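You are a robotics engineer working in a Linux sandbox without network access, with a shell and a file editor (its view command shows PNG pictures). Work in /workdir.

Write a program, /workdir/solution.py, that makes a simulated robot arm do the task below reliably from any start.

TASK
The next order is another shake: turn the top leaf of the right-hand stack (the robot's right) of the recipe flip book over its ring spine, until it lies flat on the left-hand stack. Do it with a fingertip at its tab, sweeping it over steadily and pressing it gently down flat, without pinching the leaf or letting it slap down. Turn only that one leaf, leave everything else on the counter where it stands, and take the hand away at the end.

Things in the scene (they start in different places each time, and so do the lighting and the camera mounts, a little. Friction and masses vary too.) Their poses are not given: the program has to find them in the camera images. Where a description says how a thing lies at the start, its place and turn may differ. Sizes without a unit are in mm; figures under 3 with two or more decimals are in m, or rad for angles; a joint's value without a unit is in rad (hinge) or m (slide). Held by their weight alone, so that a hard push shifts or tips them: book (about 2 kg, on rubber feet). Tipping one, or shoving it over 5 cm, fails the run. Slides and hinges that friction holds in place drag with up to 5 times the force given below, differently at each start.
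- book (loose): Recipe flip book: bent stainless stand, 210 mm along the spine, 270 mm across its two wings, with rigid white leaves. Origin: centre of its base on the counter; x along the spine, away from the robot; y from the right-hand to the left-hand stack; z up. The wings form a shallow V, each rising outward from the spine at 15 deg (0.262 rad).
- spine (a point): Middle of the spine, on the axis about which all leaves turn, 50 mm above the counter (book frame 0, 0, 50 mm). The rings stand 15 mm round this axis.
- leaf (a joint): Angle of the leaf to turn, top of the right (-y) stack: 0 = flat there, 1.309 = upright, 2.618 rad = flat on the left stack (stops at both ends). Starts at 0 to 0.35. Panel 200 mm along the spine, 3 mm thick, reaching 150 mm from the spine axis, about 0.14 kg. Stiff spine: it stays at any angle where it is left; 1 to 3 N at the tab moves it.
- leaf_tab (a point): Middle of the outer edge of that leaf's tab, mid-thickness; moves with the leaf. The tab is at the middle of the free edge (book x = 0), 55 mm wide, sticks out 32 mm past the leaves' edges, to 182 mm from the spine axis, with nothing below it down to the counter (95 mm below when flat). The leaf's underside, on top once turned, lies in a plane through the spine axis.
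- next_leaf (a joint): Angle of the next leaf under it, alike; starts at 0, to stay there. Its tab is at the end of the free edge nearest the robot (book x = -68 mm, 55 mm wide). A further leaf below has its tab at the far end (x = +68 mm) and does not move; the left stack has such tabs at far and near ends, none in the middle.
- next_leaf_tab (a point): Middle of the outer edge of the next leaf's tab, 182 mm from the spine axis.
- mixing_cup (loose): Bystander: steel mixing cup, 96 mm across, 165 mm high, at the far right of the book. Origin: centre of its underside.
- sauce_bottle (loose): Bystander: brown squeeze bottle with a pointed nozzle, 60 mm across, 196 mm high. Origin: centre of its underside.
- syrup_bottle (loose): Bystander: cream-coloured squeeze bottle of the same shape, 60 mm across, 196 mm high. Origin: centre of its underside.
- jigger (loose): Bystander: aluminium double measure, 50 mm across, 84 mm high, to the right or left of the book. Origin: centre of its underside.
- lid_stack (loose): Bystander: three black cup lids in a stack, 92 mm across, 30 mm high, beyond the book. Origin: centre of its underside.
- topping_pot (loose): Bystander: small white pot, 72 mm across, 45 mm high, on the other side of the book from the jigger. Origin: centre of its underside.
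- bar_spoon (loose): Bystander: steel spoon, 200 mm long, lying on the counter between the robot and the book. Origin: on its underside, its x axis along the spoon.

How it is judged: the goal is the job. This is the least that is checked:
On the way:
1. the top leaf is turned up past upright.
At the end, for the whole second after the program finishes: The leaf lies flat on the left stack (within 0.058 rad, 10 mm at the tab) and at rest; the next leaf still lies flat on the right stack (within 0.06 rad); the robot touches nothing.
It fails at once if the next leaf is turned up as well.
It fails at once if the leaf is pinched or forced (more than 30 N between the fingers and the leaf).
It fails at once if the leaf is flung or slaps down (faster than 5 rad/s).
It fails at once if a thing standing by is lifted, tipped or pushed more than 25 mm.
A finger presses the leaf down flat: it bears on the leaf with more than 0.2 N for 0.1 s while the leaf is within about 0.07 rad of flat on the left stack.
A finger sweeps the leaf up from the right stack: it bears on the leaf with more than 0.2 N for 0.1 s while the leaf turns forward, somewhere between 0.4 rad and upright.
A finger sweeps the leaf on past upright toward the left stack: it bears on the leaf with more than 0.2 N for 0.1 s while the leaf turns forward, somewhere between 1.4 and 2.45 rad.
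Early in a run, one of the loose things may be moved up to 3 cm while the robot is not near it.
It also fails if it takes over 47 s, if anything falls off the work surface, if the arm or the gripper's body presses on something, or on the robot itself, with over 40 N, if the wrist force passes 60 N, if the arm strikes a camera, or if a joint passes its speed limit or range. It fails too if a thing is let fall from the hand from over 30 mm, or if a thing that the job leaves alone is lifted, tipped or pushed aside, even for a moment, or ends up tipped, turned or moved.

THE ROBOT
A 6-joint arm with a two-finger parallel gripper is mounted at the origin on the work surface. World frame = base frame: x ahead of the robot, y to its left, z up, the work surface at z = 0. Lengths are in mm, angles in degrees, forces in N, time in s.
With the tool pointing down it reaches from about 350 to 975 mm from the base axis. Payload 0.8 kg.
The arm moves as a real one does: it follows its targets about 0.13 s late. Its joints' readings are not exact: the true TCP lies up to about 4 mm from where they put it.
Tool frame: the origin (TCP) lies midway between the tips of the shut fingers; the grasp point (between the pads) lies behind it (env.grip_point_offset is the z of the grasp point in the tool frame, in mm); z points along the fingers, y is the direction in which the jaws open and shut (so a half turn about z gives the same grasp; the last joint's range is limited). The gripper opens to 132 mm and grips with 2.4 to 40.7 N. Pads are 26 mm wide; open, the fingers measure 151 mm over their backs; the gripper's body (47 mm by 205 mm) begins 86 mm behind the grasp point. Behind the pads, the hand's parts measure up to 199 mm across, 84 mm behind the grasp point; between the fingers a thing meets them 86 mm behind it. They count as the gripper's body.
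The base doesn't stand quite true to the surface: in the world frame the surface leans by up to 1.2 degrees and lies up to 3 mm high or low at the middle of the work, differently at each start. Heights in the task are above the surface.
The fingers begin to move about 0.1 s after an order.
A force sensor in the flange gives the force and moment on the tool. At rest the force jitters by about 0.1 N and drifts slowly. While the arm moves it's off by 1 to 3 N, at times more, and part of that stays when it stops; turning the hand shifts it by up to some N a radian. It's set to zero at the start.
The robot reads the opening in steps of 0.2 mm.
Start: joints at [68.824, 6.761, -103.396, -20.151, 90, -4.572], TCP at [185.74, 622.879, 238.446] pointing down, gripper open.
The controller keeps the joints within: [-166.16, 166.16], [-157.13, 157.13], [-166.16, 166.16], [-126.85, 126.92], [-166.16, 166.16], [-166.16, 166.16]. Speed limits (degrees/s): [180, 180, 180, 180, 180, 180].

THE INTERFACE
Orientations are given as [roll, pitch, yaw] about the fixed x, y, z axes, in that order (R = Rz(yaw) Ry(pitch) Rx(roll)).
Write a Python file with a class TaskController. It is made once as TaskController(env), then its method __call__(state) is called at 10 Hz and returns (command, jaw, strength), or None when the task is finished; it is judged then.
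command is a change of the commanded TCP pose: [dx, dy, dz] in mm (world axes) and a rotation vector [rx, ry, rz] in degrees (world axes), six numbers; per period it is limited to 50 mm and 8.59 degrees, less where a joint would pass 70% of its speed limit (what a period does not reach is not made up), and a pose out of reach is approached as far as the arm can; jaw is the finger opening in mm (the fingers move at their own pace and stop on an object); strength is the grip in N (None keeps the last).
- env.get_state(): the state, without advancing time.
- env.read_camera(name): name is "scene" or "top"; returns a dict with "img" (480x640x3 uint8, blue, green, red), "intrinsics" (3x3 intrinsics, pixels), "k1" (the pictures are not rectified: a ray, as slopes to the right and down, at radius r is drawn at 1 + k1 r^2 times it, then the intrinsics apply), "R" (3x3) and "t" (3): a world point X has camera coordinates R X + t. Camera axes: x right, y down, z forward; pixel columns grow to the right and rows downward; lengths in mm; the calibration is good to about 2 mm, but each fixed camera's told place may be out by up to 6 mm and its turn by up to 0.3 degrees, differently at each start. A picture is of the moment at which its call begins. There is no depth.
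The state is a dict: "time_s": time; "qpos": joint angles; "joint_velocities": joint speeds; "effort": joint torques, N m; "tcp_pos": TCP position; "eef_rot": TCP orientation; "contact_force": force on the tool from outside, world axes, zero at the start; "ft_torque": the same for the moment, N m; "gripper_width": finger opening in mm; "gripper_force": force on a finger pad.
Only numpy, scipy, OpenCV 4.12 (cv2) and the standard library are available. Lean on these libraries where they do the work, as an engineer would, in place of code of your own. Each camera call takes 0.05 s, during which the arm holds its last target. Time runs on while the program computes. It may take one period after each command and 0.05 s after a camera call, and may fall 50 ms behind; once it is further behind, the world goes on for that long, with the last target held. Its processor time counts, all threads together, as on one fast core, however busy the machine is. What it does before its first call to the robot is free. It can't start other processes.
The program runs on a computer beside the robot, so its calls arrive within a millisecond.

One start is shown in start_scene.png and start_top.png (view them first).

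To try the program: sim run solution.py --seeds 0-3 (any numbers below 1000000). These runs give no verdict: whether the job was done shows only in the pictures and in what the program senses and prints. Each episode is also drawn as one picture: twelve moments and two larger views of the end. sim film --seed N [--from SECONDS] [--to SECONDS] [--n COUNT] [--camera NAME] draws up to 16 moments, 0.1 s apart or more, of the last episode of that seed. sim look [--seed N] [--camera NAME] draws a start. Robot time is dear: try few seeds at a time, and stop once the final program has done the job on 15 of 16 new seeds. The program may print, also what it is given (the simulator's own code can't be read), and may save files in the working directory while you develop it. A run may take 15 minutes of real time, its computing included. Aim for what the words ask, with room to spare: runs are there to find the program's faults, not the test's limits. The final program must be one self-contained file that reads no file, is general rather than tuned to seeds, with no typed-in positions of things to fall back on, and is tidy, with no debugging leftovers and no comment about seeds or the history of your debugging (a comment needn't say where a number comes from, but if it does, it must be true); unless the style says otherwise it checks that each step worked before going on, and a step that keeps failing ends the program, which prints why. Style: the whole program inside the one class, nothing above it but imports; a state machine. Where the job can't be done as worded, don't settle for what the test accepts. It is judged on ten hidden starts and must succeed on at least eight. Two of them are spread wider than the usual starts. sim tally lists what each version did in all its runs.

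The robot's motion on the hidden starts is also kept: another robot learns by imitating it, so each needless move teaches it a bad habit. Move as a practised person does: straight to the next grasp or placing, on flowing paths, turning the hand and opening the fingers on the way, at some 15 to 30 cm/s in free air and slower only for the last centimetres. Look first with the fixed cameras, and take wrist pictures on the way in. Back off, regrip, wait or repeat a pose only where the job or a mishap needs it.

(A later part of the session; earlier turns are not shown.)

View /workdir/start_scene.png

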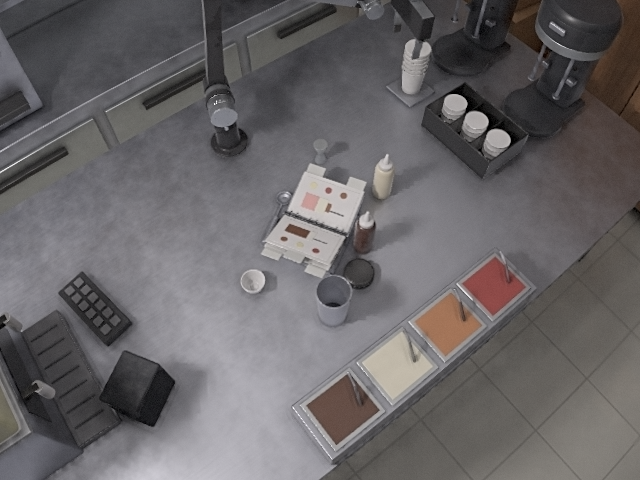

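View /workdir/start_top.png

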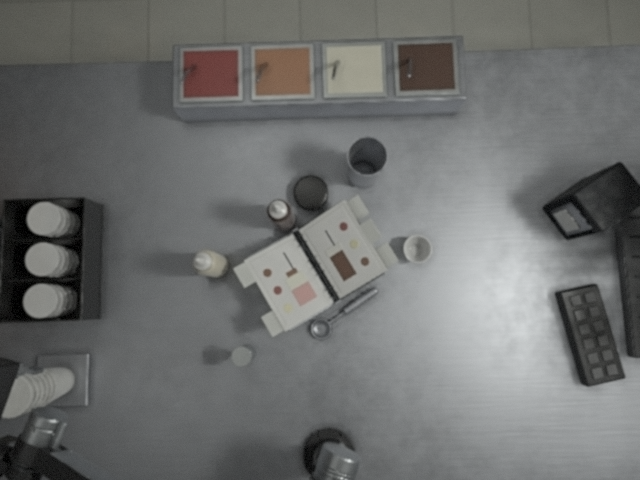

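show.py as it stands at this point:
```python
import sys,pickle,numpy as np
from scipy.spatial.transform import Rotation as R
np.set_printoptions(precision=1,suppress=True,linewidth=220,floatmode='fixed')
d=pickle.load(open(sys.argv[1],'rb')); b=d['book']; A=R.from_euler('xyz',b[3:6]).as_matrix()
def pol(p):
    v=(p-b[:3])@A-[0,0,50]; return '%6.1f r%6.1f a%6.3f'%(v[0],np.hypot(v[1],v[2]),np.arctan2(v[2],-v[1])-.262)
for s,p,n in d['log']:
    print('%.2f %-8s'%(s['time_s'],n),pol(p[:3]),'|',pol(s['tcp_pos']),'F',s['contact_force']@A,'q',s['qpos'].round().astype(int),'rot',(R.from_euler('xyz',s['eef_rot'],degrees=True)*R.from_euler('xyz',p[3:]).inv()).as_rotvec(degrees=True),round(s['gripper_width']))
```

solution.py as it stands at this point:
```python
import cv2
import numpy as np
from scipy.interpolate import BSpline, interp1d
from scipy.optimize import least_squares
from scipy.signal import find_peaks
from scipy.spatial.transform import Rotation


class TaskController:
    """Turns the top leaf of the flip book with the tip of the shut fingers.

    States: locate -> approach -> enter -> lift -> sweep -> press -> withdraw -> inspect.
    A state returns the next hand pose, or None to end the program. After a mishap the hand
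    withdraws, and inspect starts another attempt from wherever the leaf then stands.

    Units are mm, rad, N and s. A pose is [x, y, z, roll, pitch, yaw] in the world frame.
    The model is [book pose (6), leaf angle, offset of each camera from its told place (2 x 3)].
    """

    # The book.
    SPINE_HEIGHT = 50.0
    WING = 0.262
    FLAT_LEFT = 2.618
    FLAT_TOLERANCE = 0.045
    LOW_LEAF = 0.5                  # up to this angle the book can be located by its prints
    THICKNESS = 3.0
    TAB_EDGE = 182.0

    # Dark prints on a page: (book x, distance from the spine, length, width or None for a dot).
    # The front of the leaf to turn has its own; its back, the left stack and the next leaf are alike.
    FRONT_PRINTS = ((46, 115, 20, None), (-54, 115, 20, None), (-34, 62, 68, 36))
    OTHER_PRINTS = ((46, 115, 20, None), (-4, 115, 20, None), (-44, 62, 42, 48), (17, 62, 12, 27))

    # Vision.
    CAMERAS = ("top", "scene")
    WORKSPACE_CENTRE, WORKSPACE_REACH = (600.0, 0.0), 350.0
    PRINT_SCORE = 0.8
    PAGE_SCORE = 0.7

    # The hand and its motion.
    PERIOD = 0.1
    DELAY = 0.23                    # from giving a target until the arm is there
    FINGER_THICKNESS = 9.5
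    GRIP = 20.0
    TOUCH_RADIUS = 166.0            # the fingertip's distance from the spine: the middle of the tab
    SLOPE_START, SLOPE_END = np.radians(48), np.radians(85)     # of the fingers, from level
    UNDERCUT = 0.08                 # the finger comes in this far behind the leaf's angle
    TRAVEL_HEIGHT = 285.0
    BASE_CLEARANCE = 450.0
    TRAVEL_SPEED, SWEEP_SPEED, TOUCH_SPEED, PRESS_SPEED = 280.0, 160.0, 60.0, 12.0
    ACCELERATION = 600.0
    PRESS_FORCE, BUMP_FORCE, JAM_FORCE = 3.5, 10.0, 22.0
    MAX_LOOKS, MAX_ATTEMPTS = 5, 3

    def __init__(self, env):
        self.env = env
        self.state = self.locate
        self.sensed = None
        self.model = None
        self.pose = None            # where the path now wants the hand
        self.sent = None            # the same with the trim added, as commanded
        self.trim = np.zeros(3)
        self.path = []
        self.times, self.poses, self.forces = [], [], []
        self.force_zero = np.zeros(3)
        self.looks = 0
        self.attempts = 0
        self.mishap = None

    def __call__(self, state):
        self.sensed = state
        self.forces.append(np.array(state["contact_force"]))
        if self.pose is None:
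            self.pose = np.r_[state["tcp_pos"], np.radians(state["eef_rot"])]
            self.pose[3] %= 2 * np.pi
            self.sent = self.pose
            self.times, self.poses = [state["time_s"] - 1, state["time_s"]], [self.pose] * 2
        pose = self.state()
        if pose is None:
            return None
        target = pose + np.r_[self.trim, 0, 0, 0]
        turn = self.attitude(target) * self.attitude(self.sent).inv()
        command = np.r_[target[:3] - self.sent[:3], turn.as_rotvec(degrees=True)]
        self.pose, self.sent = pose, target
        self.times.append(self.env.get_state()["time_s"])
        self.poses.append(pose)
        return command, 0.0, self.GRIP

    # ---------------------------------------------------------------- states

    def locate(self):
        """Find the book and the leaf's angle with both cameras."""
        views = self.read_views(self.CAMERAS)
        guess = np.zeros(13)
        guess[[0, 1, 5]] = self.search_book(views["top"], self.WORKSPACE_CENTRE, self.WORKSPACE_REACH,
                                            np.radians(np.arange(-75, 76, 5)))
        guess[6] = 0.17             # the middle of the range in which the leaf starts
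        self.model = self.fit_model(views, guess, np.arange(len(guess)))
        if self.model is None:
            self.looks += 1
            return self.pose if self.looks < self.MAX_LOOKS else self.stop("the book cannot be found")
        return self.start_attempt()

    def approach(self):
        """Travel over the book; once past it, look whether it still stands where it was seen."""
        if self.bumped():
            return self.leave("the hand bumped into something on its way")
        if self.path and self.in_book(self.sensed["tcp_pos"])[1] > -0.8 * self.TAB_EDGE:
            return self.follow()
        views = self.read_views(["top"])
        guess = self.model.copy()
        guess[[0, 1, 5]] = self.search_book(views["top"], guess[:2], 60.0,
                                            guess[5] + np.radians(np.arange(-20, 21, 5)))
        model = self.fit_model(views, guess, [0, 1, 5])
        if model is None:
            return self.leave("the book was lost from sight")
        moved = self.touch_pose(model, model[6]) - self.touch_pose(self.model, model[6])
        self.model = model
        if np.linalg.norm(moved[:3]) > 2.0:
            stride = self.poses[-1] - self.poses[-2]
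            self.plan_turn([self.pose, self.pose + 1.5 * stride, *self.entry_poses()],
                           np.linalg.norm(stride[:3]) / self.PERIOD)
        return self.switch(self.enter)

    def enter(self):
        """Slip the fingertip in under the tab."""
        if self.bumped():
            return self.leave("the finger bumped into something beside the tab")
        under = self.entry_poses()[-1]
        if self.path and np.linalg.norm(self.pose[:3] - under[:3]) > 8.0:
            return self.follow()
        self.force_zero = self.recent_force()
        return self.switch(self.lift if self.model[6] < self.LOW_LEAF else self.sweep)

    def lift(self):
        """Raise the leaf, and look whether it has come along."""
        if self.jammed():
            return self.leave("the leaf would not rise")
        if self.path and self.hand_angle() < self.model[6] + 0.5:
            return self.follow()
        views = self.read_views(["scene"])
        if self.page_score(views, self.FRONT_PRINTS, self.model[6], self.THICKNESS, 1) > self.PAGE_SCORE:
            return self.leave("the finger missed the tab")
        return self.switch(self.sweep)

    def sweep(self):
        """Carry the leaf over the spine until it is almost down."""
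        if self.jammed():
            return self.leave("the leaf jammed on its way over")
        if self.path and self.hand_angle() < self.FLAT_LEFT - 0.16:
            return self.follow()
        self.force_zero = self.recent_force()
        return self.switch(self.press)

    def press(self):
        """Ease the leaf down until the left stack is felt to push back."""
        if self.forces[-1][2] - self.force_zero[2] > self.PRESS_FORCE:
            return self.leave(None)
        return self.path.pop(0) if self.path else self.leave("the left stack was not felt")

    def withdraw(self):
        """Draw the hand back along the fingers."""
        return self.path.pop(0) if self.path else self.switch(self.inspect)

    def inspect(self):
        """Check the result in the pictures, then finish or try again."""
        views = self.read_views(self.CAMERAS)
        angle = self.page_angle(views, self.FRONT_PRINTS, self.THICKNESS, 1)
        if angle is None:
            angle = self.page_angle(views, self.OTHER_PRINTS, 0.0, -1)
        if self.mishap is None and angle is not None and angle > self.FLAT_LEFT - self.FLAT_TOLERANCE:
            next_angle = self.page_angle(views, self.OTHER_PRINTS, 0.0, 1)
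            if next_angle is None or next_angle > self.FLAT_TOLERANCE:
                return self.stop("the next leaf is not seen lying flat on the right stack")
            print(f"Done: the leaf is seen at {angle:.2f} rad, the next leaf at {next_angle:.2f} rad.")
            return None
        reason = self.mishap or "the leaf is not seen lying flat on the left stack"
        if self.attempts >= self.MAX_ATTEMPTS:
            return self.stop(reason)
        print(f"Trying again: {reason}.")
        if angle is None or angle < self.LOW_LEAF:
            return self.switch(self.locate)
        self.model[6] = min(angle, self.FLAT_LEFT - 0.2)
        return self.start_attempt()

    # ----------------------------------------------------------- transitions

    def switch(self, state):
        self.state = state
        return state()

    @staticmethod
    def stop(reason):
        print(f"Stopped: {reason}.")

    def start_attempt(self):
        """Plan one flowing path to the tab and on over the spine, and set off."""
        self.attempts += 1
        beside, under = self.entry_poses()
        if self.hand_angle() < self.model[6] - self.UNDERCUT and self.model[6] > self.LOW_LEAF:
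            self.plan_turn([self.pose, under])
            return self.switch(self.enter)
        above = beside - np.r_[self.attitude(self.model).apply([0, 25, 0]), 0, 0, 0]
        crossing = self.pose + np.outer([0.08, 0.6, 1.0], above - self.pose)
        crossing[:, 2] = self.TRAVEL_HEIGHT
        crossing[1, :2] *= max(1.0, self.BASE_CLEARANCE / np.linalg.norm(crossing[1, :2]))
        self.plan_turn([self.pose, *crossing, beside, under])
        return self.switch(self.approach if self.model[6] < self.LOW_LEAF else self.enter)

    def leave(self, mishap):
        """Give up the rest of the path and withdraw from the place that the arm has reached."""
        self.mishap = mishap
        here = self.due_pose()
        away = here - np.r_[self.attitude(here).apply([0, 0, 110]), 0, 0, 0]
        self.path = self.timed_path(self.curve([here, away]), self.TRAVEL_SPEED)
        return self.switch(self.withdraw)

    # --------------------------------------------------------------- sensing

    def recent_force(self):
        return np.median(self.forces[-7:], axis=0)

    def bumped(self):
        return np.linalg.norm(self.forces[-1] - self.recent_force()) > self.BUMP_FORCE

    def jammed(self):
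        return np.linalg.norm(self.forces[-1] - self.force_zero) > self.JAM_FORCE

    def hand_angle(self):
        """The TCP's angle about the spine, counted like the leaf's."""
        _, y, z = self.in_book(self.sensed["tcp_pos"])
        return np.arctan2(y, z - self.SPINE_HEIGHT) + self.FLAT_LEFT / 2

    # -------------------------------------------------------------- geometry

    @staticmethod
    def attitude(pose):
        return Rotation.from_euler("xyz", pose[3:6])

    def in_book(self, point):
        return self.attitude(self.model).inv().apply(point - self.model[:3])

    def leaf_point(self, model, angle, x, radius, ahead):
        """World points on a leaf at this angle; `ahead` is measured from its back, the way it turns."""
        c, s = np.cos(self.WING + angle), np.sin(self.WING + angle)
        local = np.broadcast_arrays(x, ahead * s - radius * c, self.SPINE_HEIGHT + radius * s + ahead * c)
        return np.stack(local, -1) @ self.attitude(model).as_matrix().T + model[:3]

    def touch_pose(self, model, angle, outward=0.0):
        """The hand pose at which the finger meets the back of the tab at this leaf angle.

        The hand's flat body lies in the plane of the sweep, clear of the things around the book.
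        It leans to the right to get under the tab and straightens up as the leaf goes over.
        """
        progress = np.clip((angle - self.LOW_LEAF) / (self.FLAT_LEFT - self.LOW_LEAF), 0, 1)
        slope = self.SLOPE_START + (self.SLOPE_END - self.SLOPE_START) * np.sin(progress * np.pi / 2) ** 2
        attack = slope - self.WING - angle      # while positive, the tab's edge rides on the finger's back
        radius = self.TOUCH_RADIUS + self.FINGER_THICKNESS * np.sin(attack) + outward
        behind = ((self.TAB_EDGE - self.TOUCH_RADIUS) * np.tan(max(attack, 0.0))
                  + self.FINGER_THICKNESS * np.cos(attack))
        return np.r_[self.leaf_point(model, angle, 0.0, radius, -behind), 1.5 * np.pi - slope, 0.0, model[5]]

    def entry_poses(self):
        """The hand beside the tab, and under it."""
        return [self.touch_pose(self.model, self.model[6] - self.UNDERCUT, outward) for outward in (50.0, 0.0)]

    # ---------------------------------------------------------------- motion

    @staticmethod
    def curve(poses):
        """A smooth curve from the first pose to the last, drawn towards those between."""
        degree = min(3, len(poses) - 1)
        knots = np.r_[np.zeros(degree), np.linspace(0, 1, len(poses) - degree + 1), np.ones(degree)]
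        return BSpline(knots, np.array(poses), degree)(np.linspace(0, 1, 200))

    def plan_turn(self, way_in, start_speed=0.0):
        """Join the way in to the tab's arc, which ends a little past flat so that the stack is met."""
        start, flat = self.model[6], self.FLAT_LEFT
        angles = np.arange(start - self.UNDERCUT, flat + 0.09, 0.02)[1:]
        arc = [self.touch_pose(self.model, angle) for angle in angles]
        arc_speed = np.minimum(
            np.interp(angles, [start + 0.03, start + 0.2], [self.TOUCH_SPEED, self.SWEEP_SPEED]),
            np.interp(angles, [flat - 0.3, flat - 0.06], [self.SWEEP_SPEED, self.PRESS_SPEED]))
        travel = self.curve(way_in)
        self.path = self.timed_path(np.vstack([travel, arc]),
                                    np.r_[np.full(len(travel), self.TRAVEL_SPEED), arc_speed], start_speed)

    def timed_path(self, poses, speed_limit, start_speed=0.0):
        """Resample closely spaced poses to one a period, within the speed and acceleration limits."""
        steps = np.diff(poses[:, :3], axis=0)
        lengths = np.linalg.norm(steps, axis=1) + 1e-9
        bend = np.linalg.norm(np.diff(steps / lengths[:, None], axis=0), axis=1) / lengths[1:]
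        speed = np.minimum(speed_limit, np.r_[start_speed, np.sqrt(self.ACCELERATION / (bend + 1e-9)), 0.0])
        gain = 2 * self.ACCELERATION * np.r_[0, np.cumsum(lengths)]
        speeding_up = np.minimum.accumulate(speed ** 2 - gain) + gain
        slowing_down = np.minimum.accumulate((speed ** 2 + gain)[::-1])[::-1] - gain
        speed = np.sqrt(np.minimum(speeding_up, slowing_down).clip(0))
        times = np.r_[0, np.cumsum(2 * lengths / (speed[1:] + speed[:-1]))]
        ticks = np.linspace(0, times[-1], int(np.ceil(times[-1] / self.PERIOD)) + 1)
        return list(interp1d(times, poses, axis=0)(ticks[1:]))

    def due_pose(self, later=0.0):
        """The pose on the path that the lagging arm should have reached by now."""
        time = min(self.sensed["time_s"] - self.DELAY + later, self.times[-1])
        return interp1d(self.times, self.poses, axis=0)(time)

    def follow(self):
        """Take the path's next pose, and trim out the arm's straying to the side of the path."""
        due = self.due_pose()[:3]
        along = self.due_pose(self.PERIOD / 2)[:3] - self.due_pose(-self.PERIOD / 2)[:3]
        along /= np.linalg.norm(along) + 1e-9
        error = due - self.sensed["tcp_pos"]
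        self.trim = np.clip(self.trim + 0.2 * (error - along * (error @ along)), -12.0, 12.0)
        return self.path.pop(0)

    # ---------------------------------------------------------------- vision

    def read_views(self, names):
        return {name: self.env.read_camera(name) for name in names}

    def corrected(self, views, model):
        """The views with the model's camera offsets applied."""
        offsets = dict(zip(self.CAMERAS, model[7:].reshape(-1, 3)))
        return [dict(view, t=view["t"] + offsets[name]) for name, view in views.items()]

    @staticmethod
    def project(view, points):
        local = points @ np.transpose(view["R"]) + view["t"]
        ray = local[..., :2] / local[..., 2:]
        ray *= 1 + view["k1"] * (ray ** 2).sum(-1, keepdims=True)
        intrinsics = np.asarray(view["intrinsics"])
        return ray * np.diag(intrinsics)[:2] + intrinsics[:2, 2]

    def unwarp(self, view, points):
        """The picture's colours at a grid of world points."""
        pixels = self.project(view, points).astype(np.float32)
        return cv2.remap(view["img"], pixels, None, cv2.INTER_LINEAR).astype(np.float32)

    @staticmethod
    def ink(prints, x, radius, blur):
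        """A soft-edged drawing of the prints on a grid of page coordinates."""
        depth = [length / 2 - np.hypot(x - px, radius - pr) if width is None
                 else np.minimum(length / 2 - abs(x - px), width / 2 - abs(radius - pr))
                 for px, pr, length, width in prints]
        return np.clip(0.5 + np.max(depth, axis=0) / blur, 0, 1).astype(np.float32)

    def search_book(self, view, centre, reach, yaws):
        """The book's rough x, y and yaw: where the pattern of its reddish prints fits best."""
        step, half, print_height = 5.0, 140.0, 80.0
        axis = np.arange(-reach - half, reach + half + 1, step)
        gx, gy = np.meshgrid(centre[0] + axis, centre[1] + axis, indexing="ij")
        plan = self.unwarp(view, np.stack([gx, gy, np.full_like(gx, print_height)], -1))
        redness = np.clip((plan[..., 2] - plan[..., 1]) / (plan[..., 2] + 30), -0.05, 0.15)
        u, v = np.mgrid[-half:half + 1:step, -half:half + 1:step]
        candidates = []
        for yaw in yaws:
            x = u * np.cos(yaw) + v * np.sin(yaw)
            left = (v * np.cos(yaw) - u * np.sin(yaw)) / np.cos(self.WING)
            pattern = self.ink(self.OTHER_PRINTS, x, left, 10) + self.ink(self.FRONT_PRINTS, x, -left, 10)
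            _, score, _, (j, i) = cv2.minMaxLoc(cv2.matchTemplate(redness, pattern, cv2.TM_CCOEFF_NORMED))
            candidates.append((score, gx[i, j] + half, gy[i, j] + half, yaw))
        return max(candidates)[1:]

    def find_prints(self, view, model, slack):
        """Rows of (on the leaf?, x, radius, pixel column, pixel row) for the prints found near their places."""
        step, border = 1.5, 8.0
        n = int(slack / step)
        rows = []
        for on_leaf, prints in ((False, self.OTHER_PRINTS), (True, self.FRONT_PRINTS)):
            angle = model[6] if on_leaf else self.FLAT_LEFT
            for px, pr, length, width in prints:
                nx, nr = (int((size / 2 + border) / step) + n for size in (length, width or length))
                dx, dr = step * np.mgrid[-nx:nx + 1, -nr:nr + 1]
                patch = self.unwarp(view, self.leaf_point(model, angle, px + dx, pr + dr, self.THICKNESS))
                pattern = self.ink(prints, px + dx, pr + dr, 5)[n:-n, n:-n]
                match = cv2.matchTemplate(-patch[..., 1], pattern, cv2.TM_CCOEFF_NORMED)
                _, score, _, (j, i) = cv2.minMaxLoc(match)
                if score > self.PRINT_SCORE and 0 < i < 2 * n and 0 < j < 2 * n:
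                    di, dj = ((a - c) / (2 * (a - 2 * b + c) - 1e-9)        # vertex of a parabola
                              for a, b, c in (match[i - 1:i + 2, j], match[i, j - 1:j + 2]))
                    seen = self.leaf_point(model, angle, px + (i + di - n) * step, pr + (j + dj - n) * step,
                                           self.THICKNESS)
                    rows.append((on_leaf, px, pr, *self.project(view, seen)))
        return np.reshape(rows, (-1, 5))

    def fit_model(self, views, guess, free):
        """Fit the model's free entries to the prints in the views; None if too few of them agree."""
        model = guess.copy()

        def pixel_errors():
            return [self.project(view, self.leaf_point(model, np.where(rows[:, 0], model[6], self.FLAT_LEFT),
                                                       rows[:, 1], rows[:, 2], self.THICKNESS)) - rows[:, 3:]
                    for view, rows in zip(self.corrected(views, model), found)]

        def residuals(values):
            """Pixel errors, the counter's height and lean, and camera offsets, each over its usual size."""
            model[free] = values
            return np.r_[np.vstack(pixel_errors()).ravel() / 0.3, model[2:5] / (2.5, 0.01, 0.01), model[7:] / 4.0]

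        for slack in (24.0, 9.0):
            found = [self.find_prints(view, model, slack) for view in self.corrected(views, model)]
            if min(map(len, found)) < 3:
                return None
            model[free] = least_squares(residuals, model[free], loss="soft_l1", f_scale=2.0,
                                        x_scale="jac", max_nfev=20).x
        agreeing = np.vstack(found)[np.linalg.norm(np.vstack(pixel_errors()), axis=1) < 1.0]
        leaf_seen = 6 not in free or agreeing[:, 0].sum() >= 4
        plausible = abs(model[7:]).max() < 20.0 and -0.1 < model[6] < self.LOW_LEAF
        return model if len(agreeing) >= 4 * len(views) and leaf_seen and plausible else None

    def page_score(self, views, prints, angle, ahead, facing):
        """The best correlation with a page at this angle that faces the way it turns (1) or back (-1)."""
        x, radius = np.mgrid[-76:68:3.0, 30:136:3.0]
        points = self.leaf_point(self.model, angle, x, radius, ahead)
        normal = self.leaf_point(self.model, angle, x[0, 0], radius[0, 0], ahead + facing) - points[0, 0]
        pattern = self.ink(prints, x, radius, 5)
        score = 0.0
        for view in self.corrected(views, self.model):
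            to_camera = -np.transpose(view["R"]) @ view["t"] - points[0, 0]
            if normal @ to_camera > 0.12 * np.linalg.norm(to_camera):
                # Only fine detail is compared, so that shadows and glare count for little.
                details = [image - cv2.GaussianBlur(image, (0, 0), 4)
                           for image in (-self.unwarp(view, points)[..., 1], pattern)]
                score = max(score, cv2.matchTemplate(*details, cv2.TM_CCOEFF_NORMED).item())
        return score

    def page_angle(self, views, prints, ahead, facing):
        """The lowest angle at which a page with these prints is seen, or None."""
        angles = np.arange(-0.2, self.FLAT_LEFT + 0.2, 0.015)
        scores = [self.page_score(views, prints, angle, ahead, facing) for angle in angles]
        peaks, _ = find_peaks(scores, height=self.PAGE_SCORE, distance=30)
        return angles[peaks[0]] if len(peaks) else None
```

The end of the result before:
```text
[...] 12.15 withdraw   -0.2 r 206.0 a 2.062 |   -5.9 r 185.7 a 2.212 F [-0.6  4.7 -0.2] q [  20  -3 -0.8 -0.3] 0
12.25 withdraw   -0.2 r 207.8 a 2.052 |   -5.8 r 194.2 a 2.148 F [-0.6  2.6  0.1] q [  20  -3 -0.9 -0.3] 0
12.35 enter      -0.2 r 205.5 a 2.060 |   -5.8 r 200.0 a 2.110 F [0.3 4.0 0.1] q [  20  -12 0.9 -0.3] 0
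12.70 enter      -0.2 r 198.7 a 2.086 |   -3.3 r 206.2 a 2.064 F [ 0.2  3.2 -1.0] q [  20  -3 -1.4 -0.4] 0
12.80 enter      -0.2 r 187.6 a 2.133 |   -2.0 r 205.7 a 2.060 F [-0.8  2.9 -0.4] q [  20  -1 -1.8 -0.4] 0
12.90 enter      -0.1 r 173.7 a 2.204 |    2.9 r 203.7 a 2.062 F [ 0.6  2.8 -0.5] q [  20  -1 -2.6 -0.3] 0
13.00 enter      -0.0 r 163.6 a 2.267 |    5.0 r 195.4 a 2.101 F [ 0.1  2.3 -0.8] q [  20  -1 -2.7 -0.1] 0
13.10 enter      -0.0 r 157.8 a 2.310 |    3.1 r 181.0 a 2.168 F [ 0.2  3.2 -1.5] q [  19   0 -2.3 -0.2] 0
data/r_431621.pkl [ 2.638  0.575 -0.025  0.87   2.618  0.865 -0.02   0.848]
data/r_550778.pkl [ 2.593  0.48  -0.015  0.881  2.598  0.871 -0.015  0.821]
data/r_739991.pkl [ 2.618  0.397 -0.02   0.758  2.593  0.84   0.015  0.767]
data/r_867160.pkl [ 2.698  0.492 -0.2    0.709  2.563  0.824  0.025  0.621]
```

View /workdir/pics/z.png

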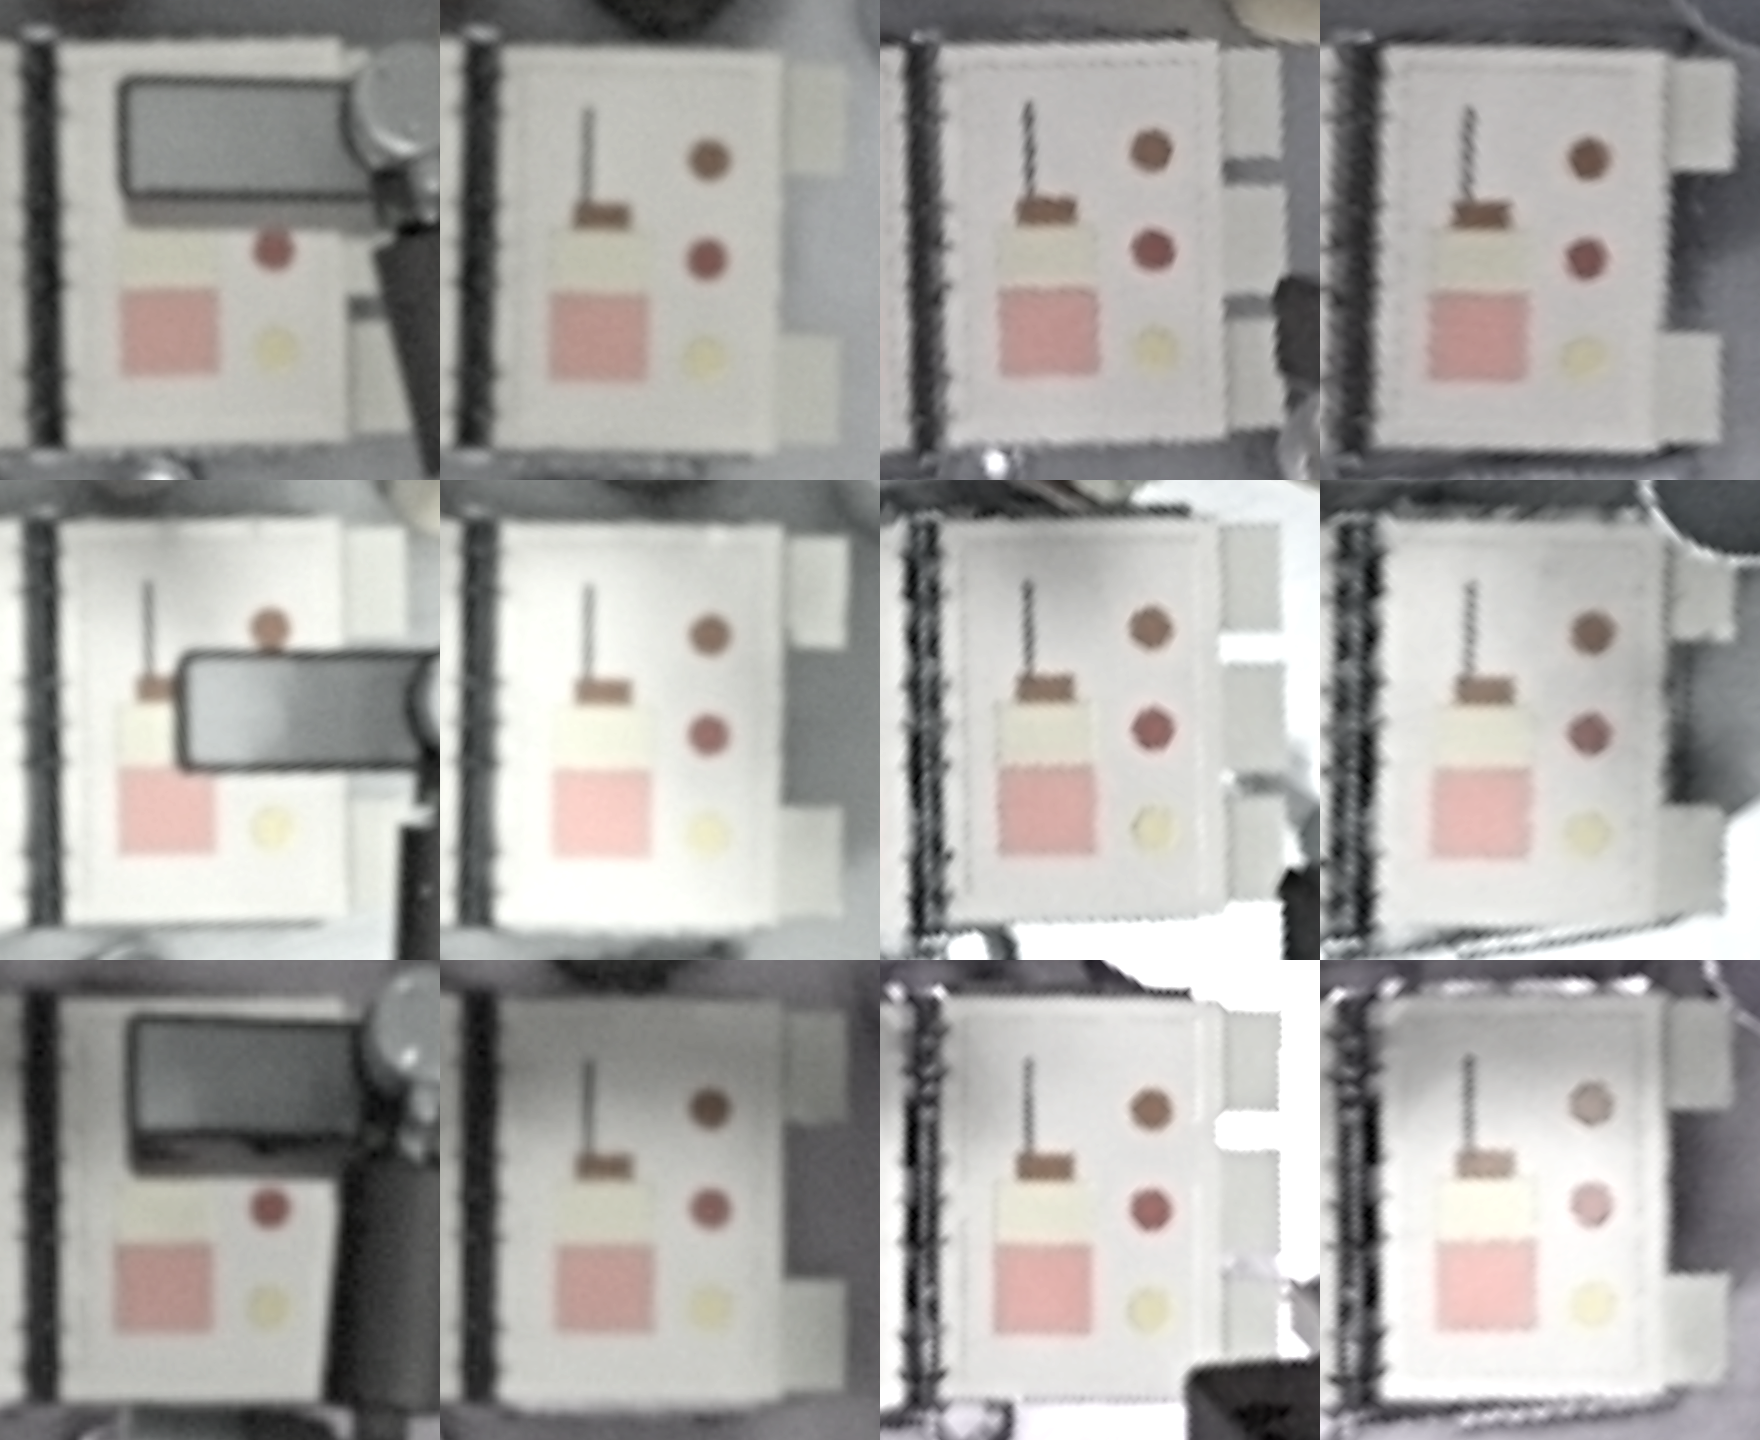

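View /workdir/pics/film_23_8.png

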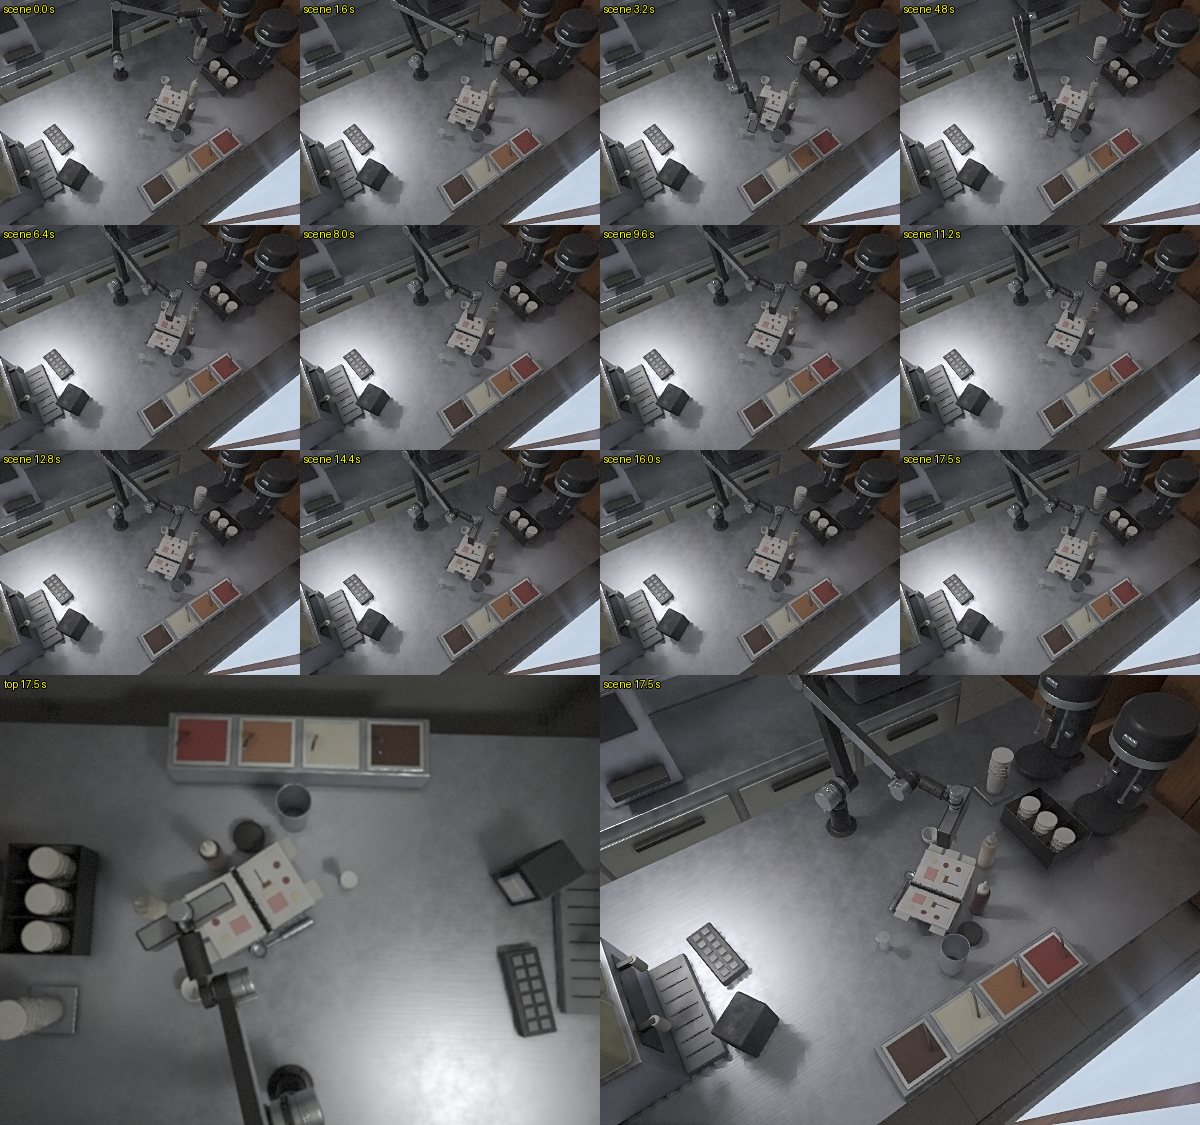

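```bash
cd /workdir; python3 - <<'E'
s=open('solution.py').read()
def rep(a,b):
    global s
    assert s.count(a)==1,(a,s.count(a)); s=s.replace(a,b)
rep('''(17, 62, 12, 27))
''','''(17, 62, 12, 27))
    # The two open pages: (prints, angle or None for the leaf to turn, offset in the way the leaves turn).
    PAGES_BEFORE = ((OTHER_PRINTS, FLAT_LEFT, THICKNESS), (FRONT_PRINTS, None, THICKNESS))
    PAGES_AFTER = ((OTHER_PRINTS, None, 0.0), (OTHER_PRINTS, 0.0, 0.0))
''')
rep('DELAY = 0.23','DELAY = 0.21')
rep('60.0, 12.0\n','60.0, 10.0\n')
rep('flat - 0.06]','flat - 0.07]')
rep('self.fit_model(views, guess, np.arange','self.fit_model(views, self.PAGES_BEFORE, guess, np.arange')
rep('self.fit_model(views, guess, [0, 1, 5])','self.fit_model(views, self.PAGES_BEFORE, guess, [0, 1, 5])')
rep('''        angle = self.page_angle(views, self.FRONT_PRINTS, self.THICKNESS, 1)
''','''        guess = self.model.copy()
        guess[6] = self.FLAT_LEFT
        model = self.fit_model(views, self.PAGES_AFTER, guess, [0, 1, 5, 6])    # the book may have crept
        if model is not None:
            self.model = model
        angle = self.page_angle(views, self.FRONT_PRINTS, self.THICKNESS, 1)
''')
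rep('''        self.trim = np.zeros(3)
''','''        self.trim = np.zeros(3)
        self.free_trim = np.zeros(3)
''')
rep('''self.model[6] + 0.5:
            return self.follow()''','''self.model[6] + 0.5:
            return self.follow_touching()''')
rep('''- 0.16:
            return self.follow()''','''- 0.16:
            return self.follow_touching()''')
rep('''-12.0, 12.0)
        return self.path.pop(0)
''','''-12.0, 12.0)
        self.free_trim = self.trim
        return self.path.pop(0)

    def follow_touching(self):
        """Take the arc's next pose, with a soft trim that cannot wind up against friction at the tab."""
        error = self.due_pose()[:3] - self.sensed["tcp_pos"]
        spine = self.attitude(self.model).apply([1, 0, 0])
        self.trim = self.trim + 0.2 * (error - spine * (error @ spine) + self.free_trim - self.trim)
        return self.path.pop(0)
''')
a=s.index('    def find_prints'); b=s.index('    def page_score')
s=s[:a]+'''    def find_prints(self, view, pages, model, slack):
        """The prints found near their places, as rows of (page angle or NaN, x, radius, offset, pixel (2))."""
        step, border = 1.5, 8.0
        n = int(slack / step)
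        rows = []
        for prints, fixed_angle, ahead in pages:
            angle = model[6] if fixed_angle is None else fixed_angle
            for px, pr, length, width in prints:
                nx, nr = (int((size / 2 + border) / step) + n for size in (length, width or length))
                dx, dr = step * np.mgrid[-nx:nx + 1, -nr:nr + 1]
                patch = self.unwarp(view, self.leaf_point(model, angle, px + dx, pr + dr, ahead))
                pattern = self.ink(prints, px + dx, pr + dr, 5)[n:-n, n:-n]
                match = cv2.matchTemplate(-patch[..., 1], pattern, cv2.TM_CCOEFF_NORMED)
                _, score, _, (j, i) = cv2.minMaxLoc(match)
                if score > self.PRINT_SCORE and 0 < i < 2 * n and 0 < j < 2 * n:
                    di, dj = ((a - c) / (2 * (a - 2 * b + c) - 1e-9)        # vertex of a parabola
                              for a, b, c in (match[i - 1:i + 2, j], match[i, j - 1:j + 2]))
                    seen = self.leaf_point(model, angle, px + (i + di - n) * step, pr + (j + dj - n) * step, ahead)
                    rows.append((fixed_angle, px, pr, ahead, *self.project(view, seen)))
        return np.array(rows, dtype=float).reshape(-1, 6)

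    def fit_model(self, views, pages, guess, free):
        """Fit the model's free entries to the prints in the views; None if too few of them agree."""
        model = guess.copy()

        def pixel_errors():
            errors = []
            for view, rows in zip(self.corrected(views, model), found):
                points = self.leaf_point(model, np.nan_to_num(rows[:, 0], nan=model[6]), *rows[:, 1:4].T)
                errors.append(self.project(view, points) - rows[:, 4:])
            return np.vstack(errors)

        def residuals(values):
            """Pixel errors, the counter's height and lean, and camera offsets, each over its usual size."""
            model[free] = values
            return np.r_[pixel_errors().ravel() / 0.3, model[2:5] / (2.5, 0.01, 0.01), model[7:] / 4.0]

        for slack in (24.0, 9.0):
            found = [self.find_prints(view, pages, model, slack) for view in self.corrected(views, model)]
            if min(map(len, found)) < 2:
                return None
            model[free] = least_squares(residuals, model[free], loss="soft_l1", f_scale=2.0,
                                        x_scale="jac", max_nfev=20).x
        agreeing = np.vstack(found)[np.linalg.norm(pixel_errors(), axis=1) < 1.0]
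        leaf_seen = 6 not in free or np.isnan(agreeing[:, 0]).sum() >= 3
        plausible = abs(model[7:]).max() < 20.0 and abs(model[6] - guess[6]) < 0.32
        return model if len(agreeing) >= 4 * len(views) and leaf_seen and plausible else None

'''+s[b:]
open('solution.py','w').write(s)
w=open('wrap.txt').read()
w=w.replace("        if out is None:","        if len(self._log)==1: self._m0=self.model.copy()\n        if self.state.__name__=='enter': self._m1=self.model.copy()\n        if out is None:")
w=w.replace("print(name, np.round(self.model[:7],2).tolist())","print(name, np.round(self._m0[:7],2).tolist(),'moved',np.round((self._m1-self._m0)[[0,1,5]],2),'crept',np.round((self.model-self._m1)[[0,1,5]],3),'fit',round(self.model[6],3))")
open('wrap.txt','w').write(w)
E
cat solution.py wrap.txt > dev.py; sim run dev.py --seeds 1,8,13,15;  python3 show.py data/r_867160.pkl | sed -n 36,125p | cut -c1-92
```

```text
seed 1: ran (11.37 s, 0.28 s of it while the program computed)
  peaks (forces smoothed over 0.04 s; joint_speed as a share of its limit): {'wrist_N': 14.85, 'joint_speed': 0.33}
  printed:
    Done: the leaf is seen at 2.61 rad, the next leaf at 0.01 rad.
    data/r_739991.pkl [428.01, 82.67, -1.27, 0.0, 0.0, 0.32, 0.11] moved [ 0.07 -0.06  0.  ] crept [-1.739 -0.279 -0.012] fit 2.611
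seed 8: ran (10.66 s, 0.26 s of it while the program computed)
  peaks (forces smoothed over 0.04 s; joint_speed as a share of its limit): {'wrist_N': 13.4, 'joint_speed': 0.22}
  printed:
    Done: the leaf is seen at 2.61 rad, the next leaf at -0.00 rad.
    data/r_867160.pkl [520.47, 117.82, -0.68, -0.0, 0.0, 0.59, 0.31] moved [ 0.    0.01 -0.  ] crept [-1.423 -0.134 -0.009] fit 2.614
seed 13: ran (10.77 s, 0.28 s of it while the program computed)
  peaks (forces smoothed over 0.04 s; joint_speed as a share of its limit): {'wrist_N': 10.13, 'joint_speed': 0.22}
  printed:
    Done: the leaf is seen at 2.61 rad, the next leaf at -0.00 rad.
    data/r_464310.pkl [587.71, 112.11, 0.37, -0.0, 0.0, 0.12, 0.03] moved [ 0.03 -0.02  0.  ] crept [-0.72   0.397 -0.01 ] fit 2.613
seed 15: ran (11.44 s, 0.24 s of it while the program computed)
  peaks (forces smoothed over 0.04 s; joint_speed as a share of its limit): {'wrist_N': 9.87, 'joint_speed': 0.3}
  printed:
    Done: the leaf is seen at 2.59 rad, the next leaf at -0.00 rad.
    data/r_454831.pkl [512.68, -61.74, -0.33, 0.0, 0.0, -0.31, 0.2] moved [-0.   -0.04  0.  ] crept [ 0.221  0.206 -0.004] fit 2.598
seed 1 drawn, picture: /workdir/pics/film_27_1.png
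seed 8 drawn, picture: /workdir/pics/film_27_8.png
seed 13 drawn, picture: /workdir/pics/film_27_13.png
seed 15 drawn, picture: /workdir/pics/film_27_15.png
4 run
3.65 enter       3.2 r 208.9 a 0.211 |   11.0 r 246.8 a 0.377 F [0.5 0.7 1.6] q [-17  21 -86
3.75 enter       3.1 r 191.8 a 0.165 |    8.5 r 235.9 a 0.299 F [0.2 0.5 0.3] q [-18  22 -88
3.85 enter       3.0 r 178.8 a 0.144 |    2.5 r 223.3 a 0.220 F [ 0.0 -0.8 -1.2] q [-18  23 
3.95 enter       2.9 r 171.3 a 0.137 |    3.0 r 206.2 a 0.174 F [ 1.1  0.9 -0.3] q [-17  23 
4.05 lift        2.9 r 170.3 a 0.162 |    2.7 r 188.5 a 0.135 F [ 0.3  3.0 -0.1] q [-17  23 
4.15 lift        2.9 r 169.9 a 0.197 |    3.7 r 176.0 a 0.126 F [-0.8  1.8 -0.8] q [-16  22 
4.25 lift        2.8 r 169.6 a 0.232 |    6.0 r 169.8 a 0.155 F [-0.1  1.5 -0.7] q [-16  22 
4.35 lift        2.8 r 169.2 a 0.268 |    8.2 r 166.7 a 0.197 F [-0.3  2.3 -0.5] q [-15  21 
4.45 lift        2.8 r 168.8 a 0.314 |    9.0 r 165.2 a 0.240 F [ 1.7  2.7 -3.4] q [-15  21 
4.55 lift        2.7 r 168.1 a 0.378 |    7.9 r 165.4 a 0.263 F [ 2.9  1.1 -4.9] q [-15  20 
4.65 lift        2.6 r 167.3 a 0.464 |    5.3 r 164.9 a 0.300 F [ 2.3  0.5 -5.6] q [-15  19 
4.75 lift        2.5 r 166.4 a 0.559 |    4.7 r 165.0 a 0.361 F [ 2.5  0.8 -6.9] q [-14  18 
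4.85 lift        2.3 r 165.5 a 0.655 |    4.1 r 165.4 a 0.444 F [ 2.3  0.7 -5.2] q [-14  17 
4.95 lift        2.2 r 164.7 a 0.751 |    3.6 r 165.9 a 0.535 F [ 1.8  1.7 -6.9] q [-13  15 
5.05 lift        2.0 r 164.0 a 0.847 |    2.9 r 166.5 a 0.626 F [ 1.6  0.6 -6.3] q [ -13   1
5.15 lift        1.9 r 163.3 a 0.944 |    1.8 r 167.5 a 0.711 F [ 1.7 -2.3 -6.3] q [ -12   1
5.25 sweep       1.7 r 162.7 a 1.041 |    1.9 r 167.4 a 0.809 F [ 2.4 -1.2 -5.8] q [ -11    
5.40 sweep       1.5 r 162.1 a 1.138 |    1.9 r 167.3 a 0.923 F [ 0.3 -3.5 -3.7] q [  -9    
5.50 sweep       1.4 r 161.6 a 1.236 |    2.1 r 167.2 a 1.003 F [-0.7 -3.3 -0.6] q [  -8    
5.60 sweep       1.2 r 161.0 a 1.334 |    2.1 r 167.2 a 1.096 F [-1.8 -4.3  2.2] q [  -6    
5.70 sweep       1.0 r 160.6 a 1.433 |    2.3 r 167.0 a 1.192 F [-2.8 -3.1  1.9] q [  -5    
5.80 sweep       0.9 r 160.1 a 1.532 |    2.9 r 166.3 a 1.292 F [-1.1 -1.4  3.2] q [  -3   -
5.90 sweep       0.7 r 159.6 a 1.631 |    3.6 r 165.4 a 1.394 F [-2.1 -2.1  3.8] q [   0   -
6.00 sweep       0.5 r 159.2 a 1.730 |    4.1 r 164.6 a 1.495 F [-1.9 -2.5  4.2] q [   2   -
6.10 sweep       0.4 r 158.8 a 1.830 |    4.7 r 163.9 a 1.597 F [-3.3 -1.1  5.2] q [   4   -
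6.20 sweep       0.3 r 158.3 a 1.930 |    5.1 r 163.3 a 1.698 F [-2.1  0.3  5.6] q [   6   -
6.30 sweep       0.1 r 157.9 a 2.030 |    5.5 r 162.9 a 1.800 F [-2.7  0.7  5.5] q [   9   -
6.40 sweep       0.0 r 157.5 a 2.130 |    5.8 r 162.5 a 1.903 F [-3.1  0.2  4.3] q [  11   -
6.50 sweep      -0.1 r 157.1 a 2.231 |    5.8 r 162.3 a 2.000 F [-2.2  0.3  4.2] q [  13   -
6.60 sweep      -0.2 r 156.8 a 2.328 |    5.9 r 162.3 a 2.089 F [-3.3  1.1  5.0] q [  15   -
6.70 sweep      -0.2 r 156.5 a 2.400 |    5.9 r 162.0 a 2.192 F [-3.3  1.7  3.5] q [  17   -
6.80 sweep      -0.3 r 156.4 a 2.448 |    5.8 r 161.8 a 2.292 F [-3.3  2.8  4.1] q [  18   -
6.90 sweep      -0.3 r 156.3 a 2.480 |    5.8 r 161.6 a 2.370 F [-3.3  2.9  4.3] q [  19   -
7.00 sweep      -0.3 r 156.2 a 2.502 |    5.9 r 161.3 a 2.430 F [-3.3  3.7  4.9] q [  20   -
7.10 press      -0.3 r 156.2 a 2.516 |    5.9 r 161.2 a 2.482 F [-2.5  4.3  4.3] q [  20   -
7.20 press      -0.3 r 156.2 a 2.528 |    5.8 r 161.2 a 2.518 F [-2.2  3.3  4.0] q [  21   -
7.30 press      -0.3 r 156.1 a 2.535 |    5.8 r 161.1 a 2.542 F [-1.0  2.9  3.4] q [  21   -
7.40 press      -0.3 r 156.1 a 2.542 |    5.7 r 161.0 a 2.559 F [-1.5  3.1  4.1] q [  21   -
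7.50 press      -0.3 r 156.1 a 2.549 |    5.7 r 161.0 a 2.571 F [0.0 3.7 5.0] q [  21   -2 -
7.60 press      -0.3 r 156.1 a 2.555 |    5.6 r 160.8 a 2.579 F [0.1 4.2 4.8] q [  21   -2 -
7.70 press      -0.3 r 156.1 a 2.562 |    5.6 r 160.7 a 2.586 F [0.4 4.9 4.6] q [  21   -2 -
7.80 press      -0.3 r 156.1 a 2.568 |    5.5 r 160.6 a 2.593 F [1.0 5.1 5.2] q [  21   -1 -
7.90 press      -0.3 r 156.1 a 2.574 |    5.5 r 160.4 a 2.597 F [-0.1  5.6  6.3] q [  21   -
8.00 withdraw   -0.3 r 156.7 a 2.550 |    5.7 r 160.4 a 2.599 F [-3.8  5.9 11.1] q [  21   -
8.10 withdraw   -0.4 r 158.8 a 2.501 |    5.8 r 160.4 a 2.599 F [-5.3  6.1 12.8] q [  21   -
8.20 withdraw   -0.4 r 163.2 a 2.421 |    5.2 r 160.2 a 2.597 F [2.5 5.6 5.2] q [  21   -1 -
8.30 withdraw   -0.4 r 171.0 a 2.317 |   -3.5 r 153.6 a 2.595 F [1.5 3.0 0.2] q [  21   -2 -
8.40 withdraw   -0.4 r 182.6 a 2.204 |  -10.6 r 153.4 a 2.563 F [-0.2  3.5 -2.4] q [  21   -
8.50 withdraw   -0.4 r 193.8 a 2.122 |   -8.0 r 157.6 a 2.441 F [-0.3  4.0 -1.8] q [  20   -
8.60 withdraw   -0.5 r 202.5 a 2.069 |   -7.3 r 165.5 a 2.320 F [-0.2  3.7  0.7] q [  20   -
8.70 withdraw   -0.5 r 207.9 a 2.040 |   -6.2 r 175.3 a 2.219 F [ 0.4  3.2 -0.6] q [  20   -
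8.80 withdraw   -0.5 r 209.8 a 2.030 |   -5.9 r 183.6 a 2.150 F [ 0.4  4.0 -0.3] q [  20  -1
8.90 inspect    -0.5 r 209.8 a 2.030 |   -5.3 r 190.4 a 2.112 F [ 0.6  3.5 -1.5] q [  20  -1
```

```bash
cd /workdir; python3 - <<'E'
s=open('solution.py').read()
def rep(a,b):
    global s
    assert s.count(a)==1,(a,s.count(a)); s=s.replace(a,b)
rep("    TOUCH_RADIUS = 166.0            # the fingertip's distance from the spine: the middle of the tab\n","    TOUCH_START, TOUCH_END = 168.0, 164.0                       # fingertip to spine: about mid-tab\n")
rep("        attack = slope","        touch = self.TOUCH_START + (self.TOUCH_END - self.TOUCH_START) * progress\n        attack = slope")
rep("radius = self.TOUCH_RADIUS +","radius = touch +")
rep("""((self.TAB_EDGE - self.TOUCH_RADIUS) * np.tan(max(attack, 0.0))
                  + self.FINGER_THICKNESS * np.cos(attack))""","(self.TAB_EDGE - touch) * np.tan(max(attack, 0.0)) + self.FINGER_THICKNESS * np.cos(attack)")
open('solution.py','w').write(s)
w=open('wrap.txt').read()
open('f_moved.py','w').write(s+w+'''
    def start_attempt(self):
        if self.attempts==0: self.model[[0,1,5]]+=(-15,26,0.06)
        return _Base.start_attempt(self)
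''')
open('f_miss.py','w').write(s+w+'''
    def touch_pose(self,m,a,outward=0.0):
        return _Base.touch_pose(self,m,a,outward+(30 if self.attempts==1 else 0))
''')
open('f_abort.py','w').write(s+w+'''
    def jammed(self):
        return _Base.jammed(self) or (self.attempts==1 and self.hand_angle()>1.35)
''')
E
sim run f_moved.py --seeds 3; sim run f_miss.py --seeds 11; sim run f_abort.py --seeds 4
```

```text
seed 3: ran (11.47 s, 0.27 s of it while the program computed)
  peaks (forces smoothed over 0.04 s; joint_speed as a share of its limit): {'wrist_N': 11.39, 'joint_speed': 0.23}
  printed:
    Done: the leaf is seen at 2.64 rad, the next leaf at -0.02 rad.
    data/r_163670.pkl [447.53, 26.99, -0.51, 0.0, -0.01, 0.4, 0.04] moved [ 14.99 -26.05  -0.06] crept [-0.382  0.179  0.004] fit 2.629
seed 3 drawn, picture: /workdir/pics/film_28_3.png
1 run
seed 11: ran (16.06 s, 0.36 s of it while the program computed)
  peaks (forces smoothed over 0.04 s; joint_speed as a share of its limit): {'wrist_N': 11.01, 'joint_speed': 0.36}
  printed:
    Trying again: the finger missed the tab.
    Done: the leaf is seen at 2.61 rad, the next leaf at -0.02 rad.
    data/r_217685.pkl [544.82, -73.98, -1.44, 0.0, -0.0, -0.13, 0.06] moved [-0.03  0.   -0.  ] crept [ 0.223 -0.031 -0.   ] fit 2.608
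seed 11 drawn, picture: /workdir/pics/film_29_11.png
1 run
seed 4: ran (13.56 s, 0.46 s of it while the program computed)
  peaks (forces smoothed over 0.04 s; joint_speed as a share of its limit): {'wrist_N': 14.74, 'joint_speed': 0.37}
  printed:
    Trying again: the leaf jammed on its way over.
    Done: the leaf is seen at 2.62 rad, the next leaf at -0.00 rad.
    data/r_391437.pkl [559.14, 44.54, 0.28, 0.0, 0.01, -0.24, 0.22] moved [-0.67  1.26 -0.01] crept [-0.286  0.104  0.002] fit 2.629
seed 4 drawn, picture: /workdir/pics/film_30_4.png
1 run
```

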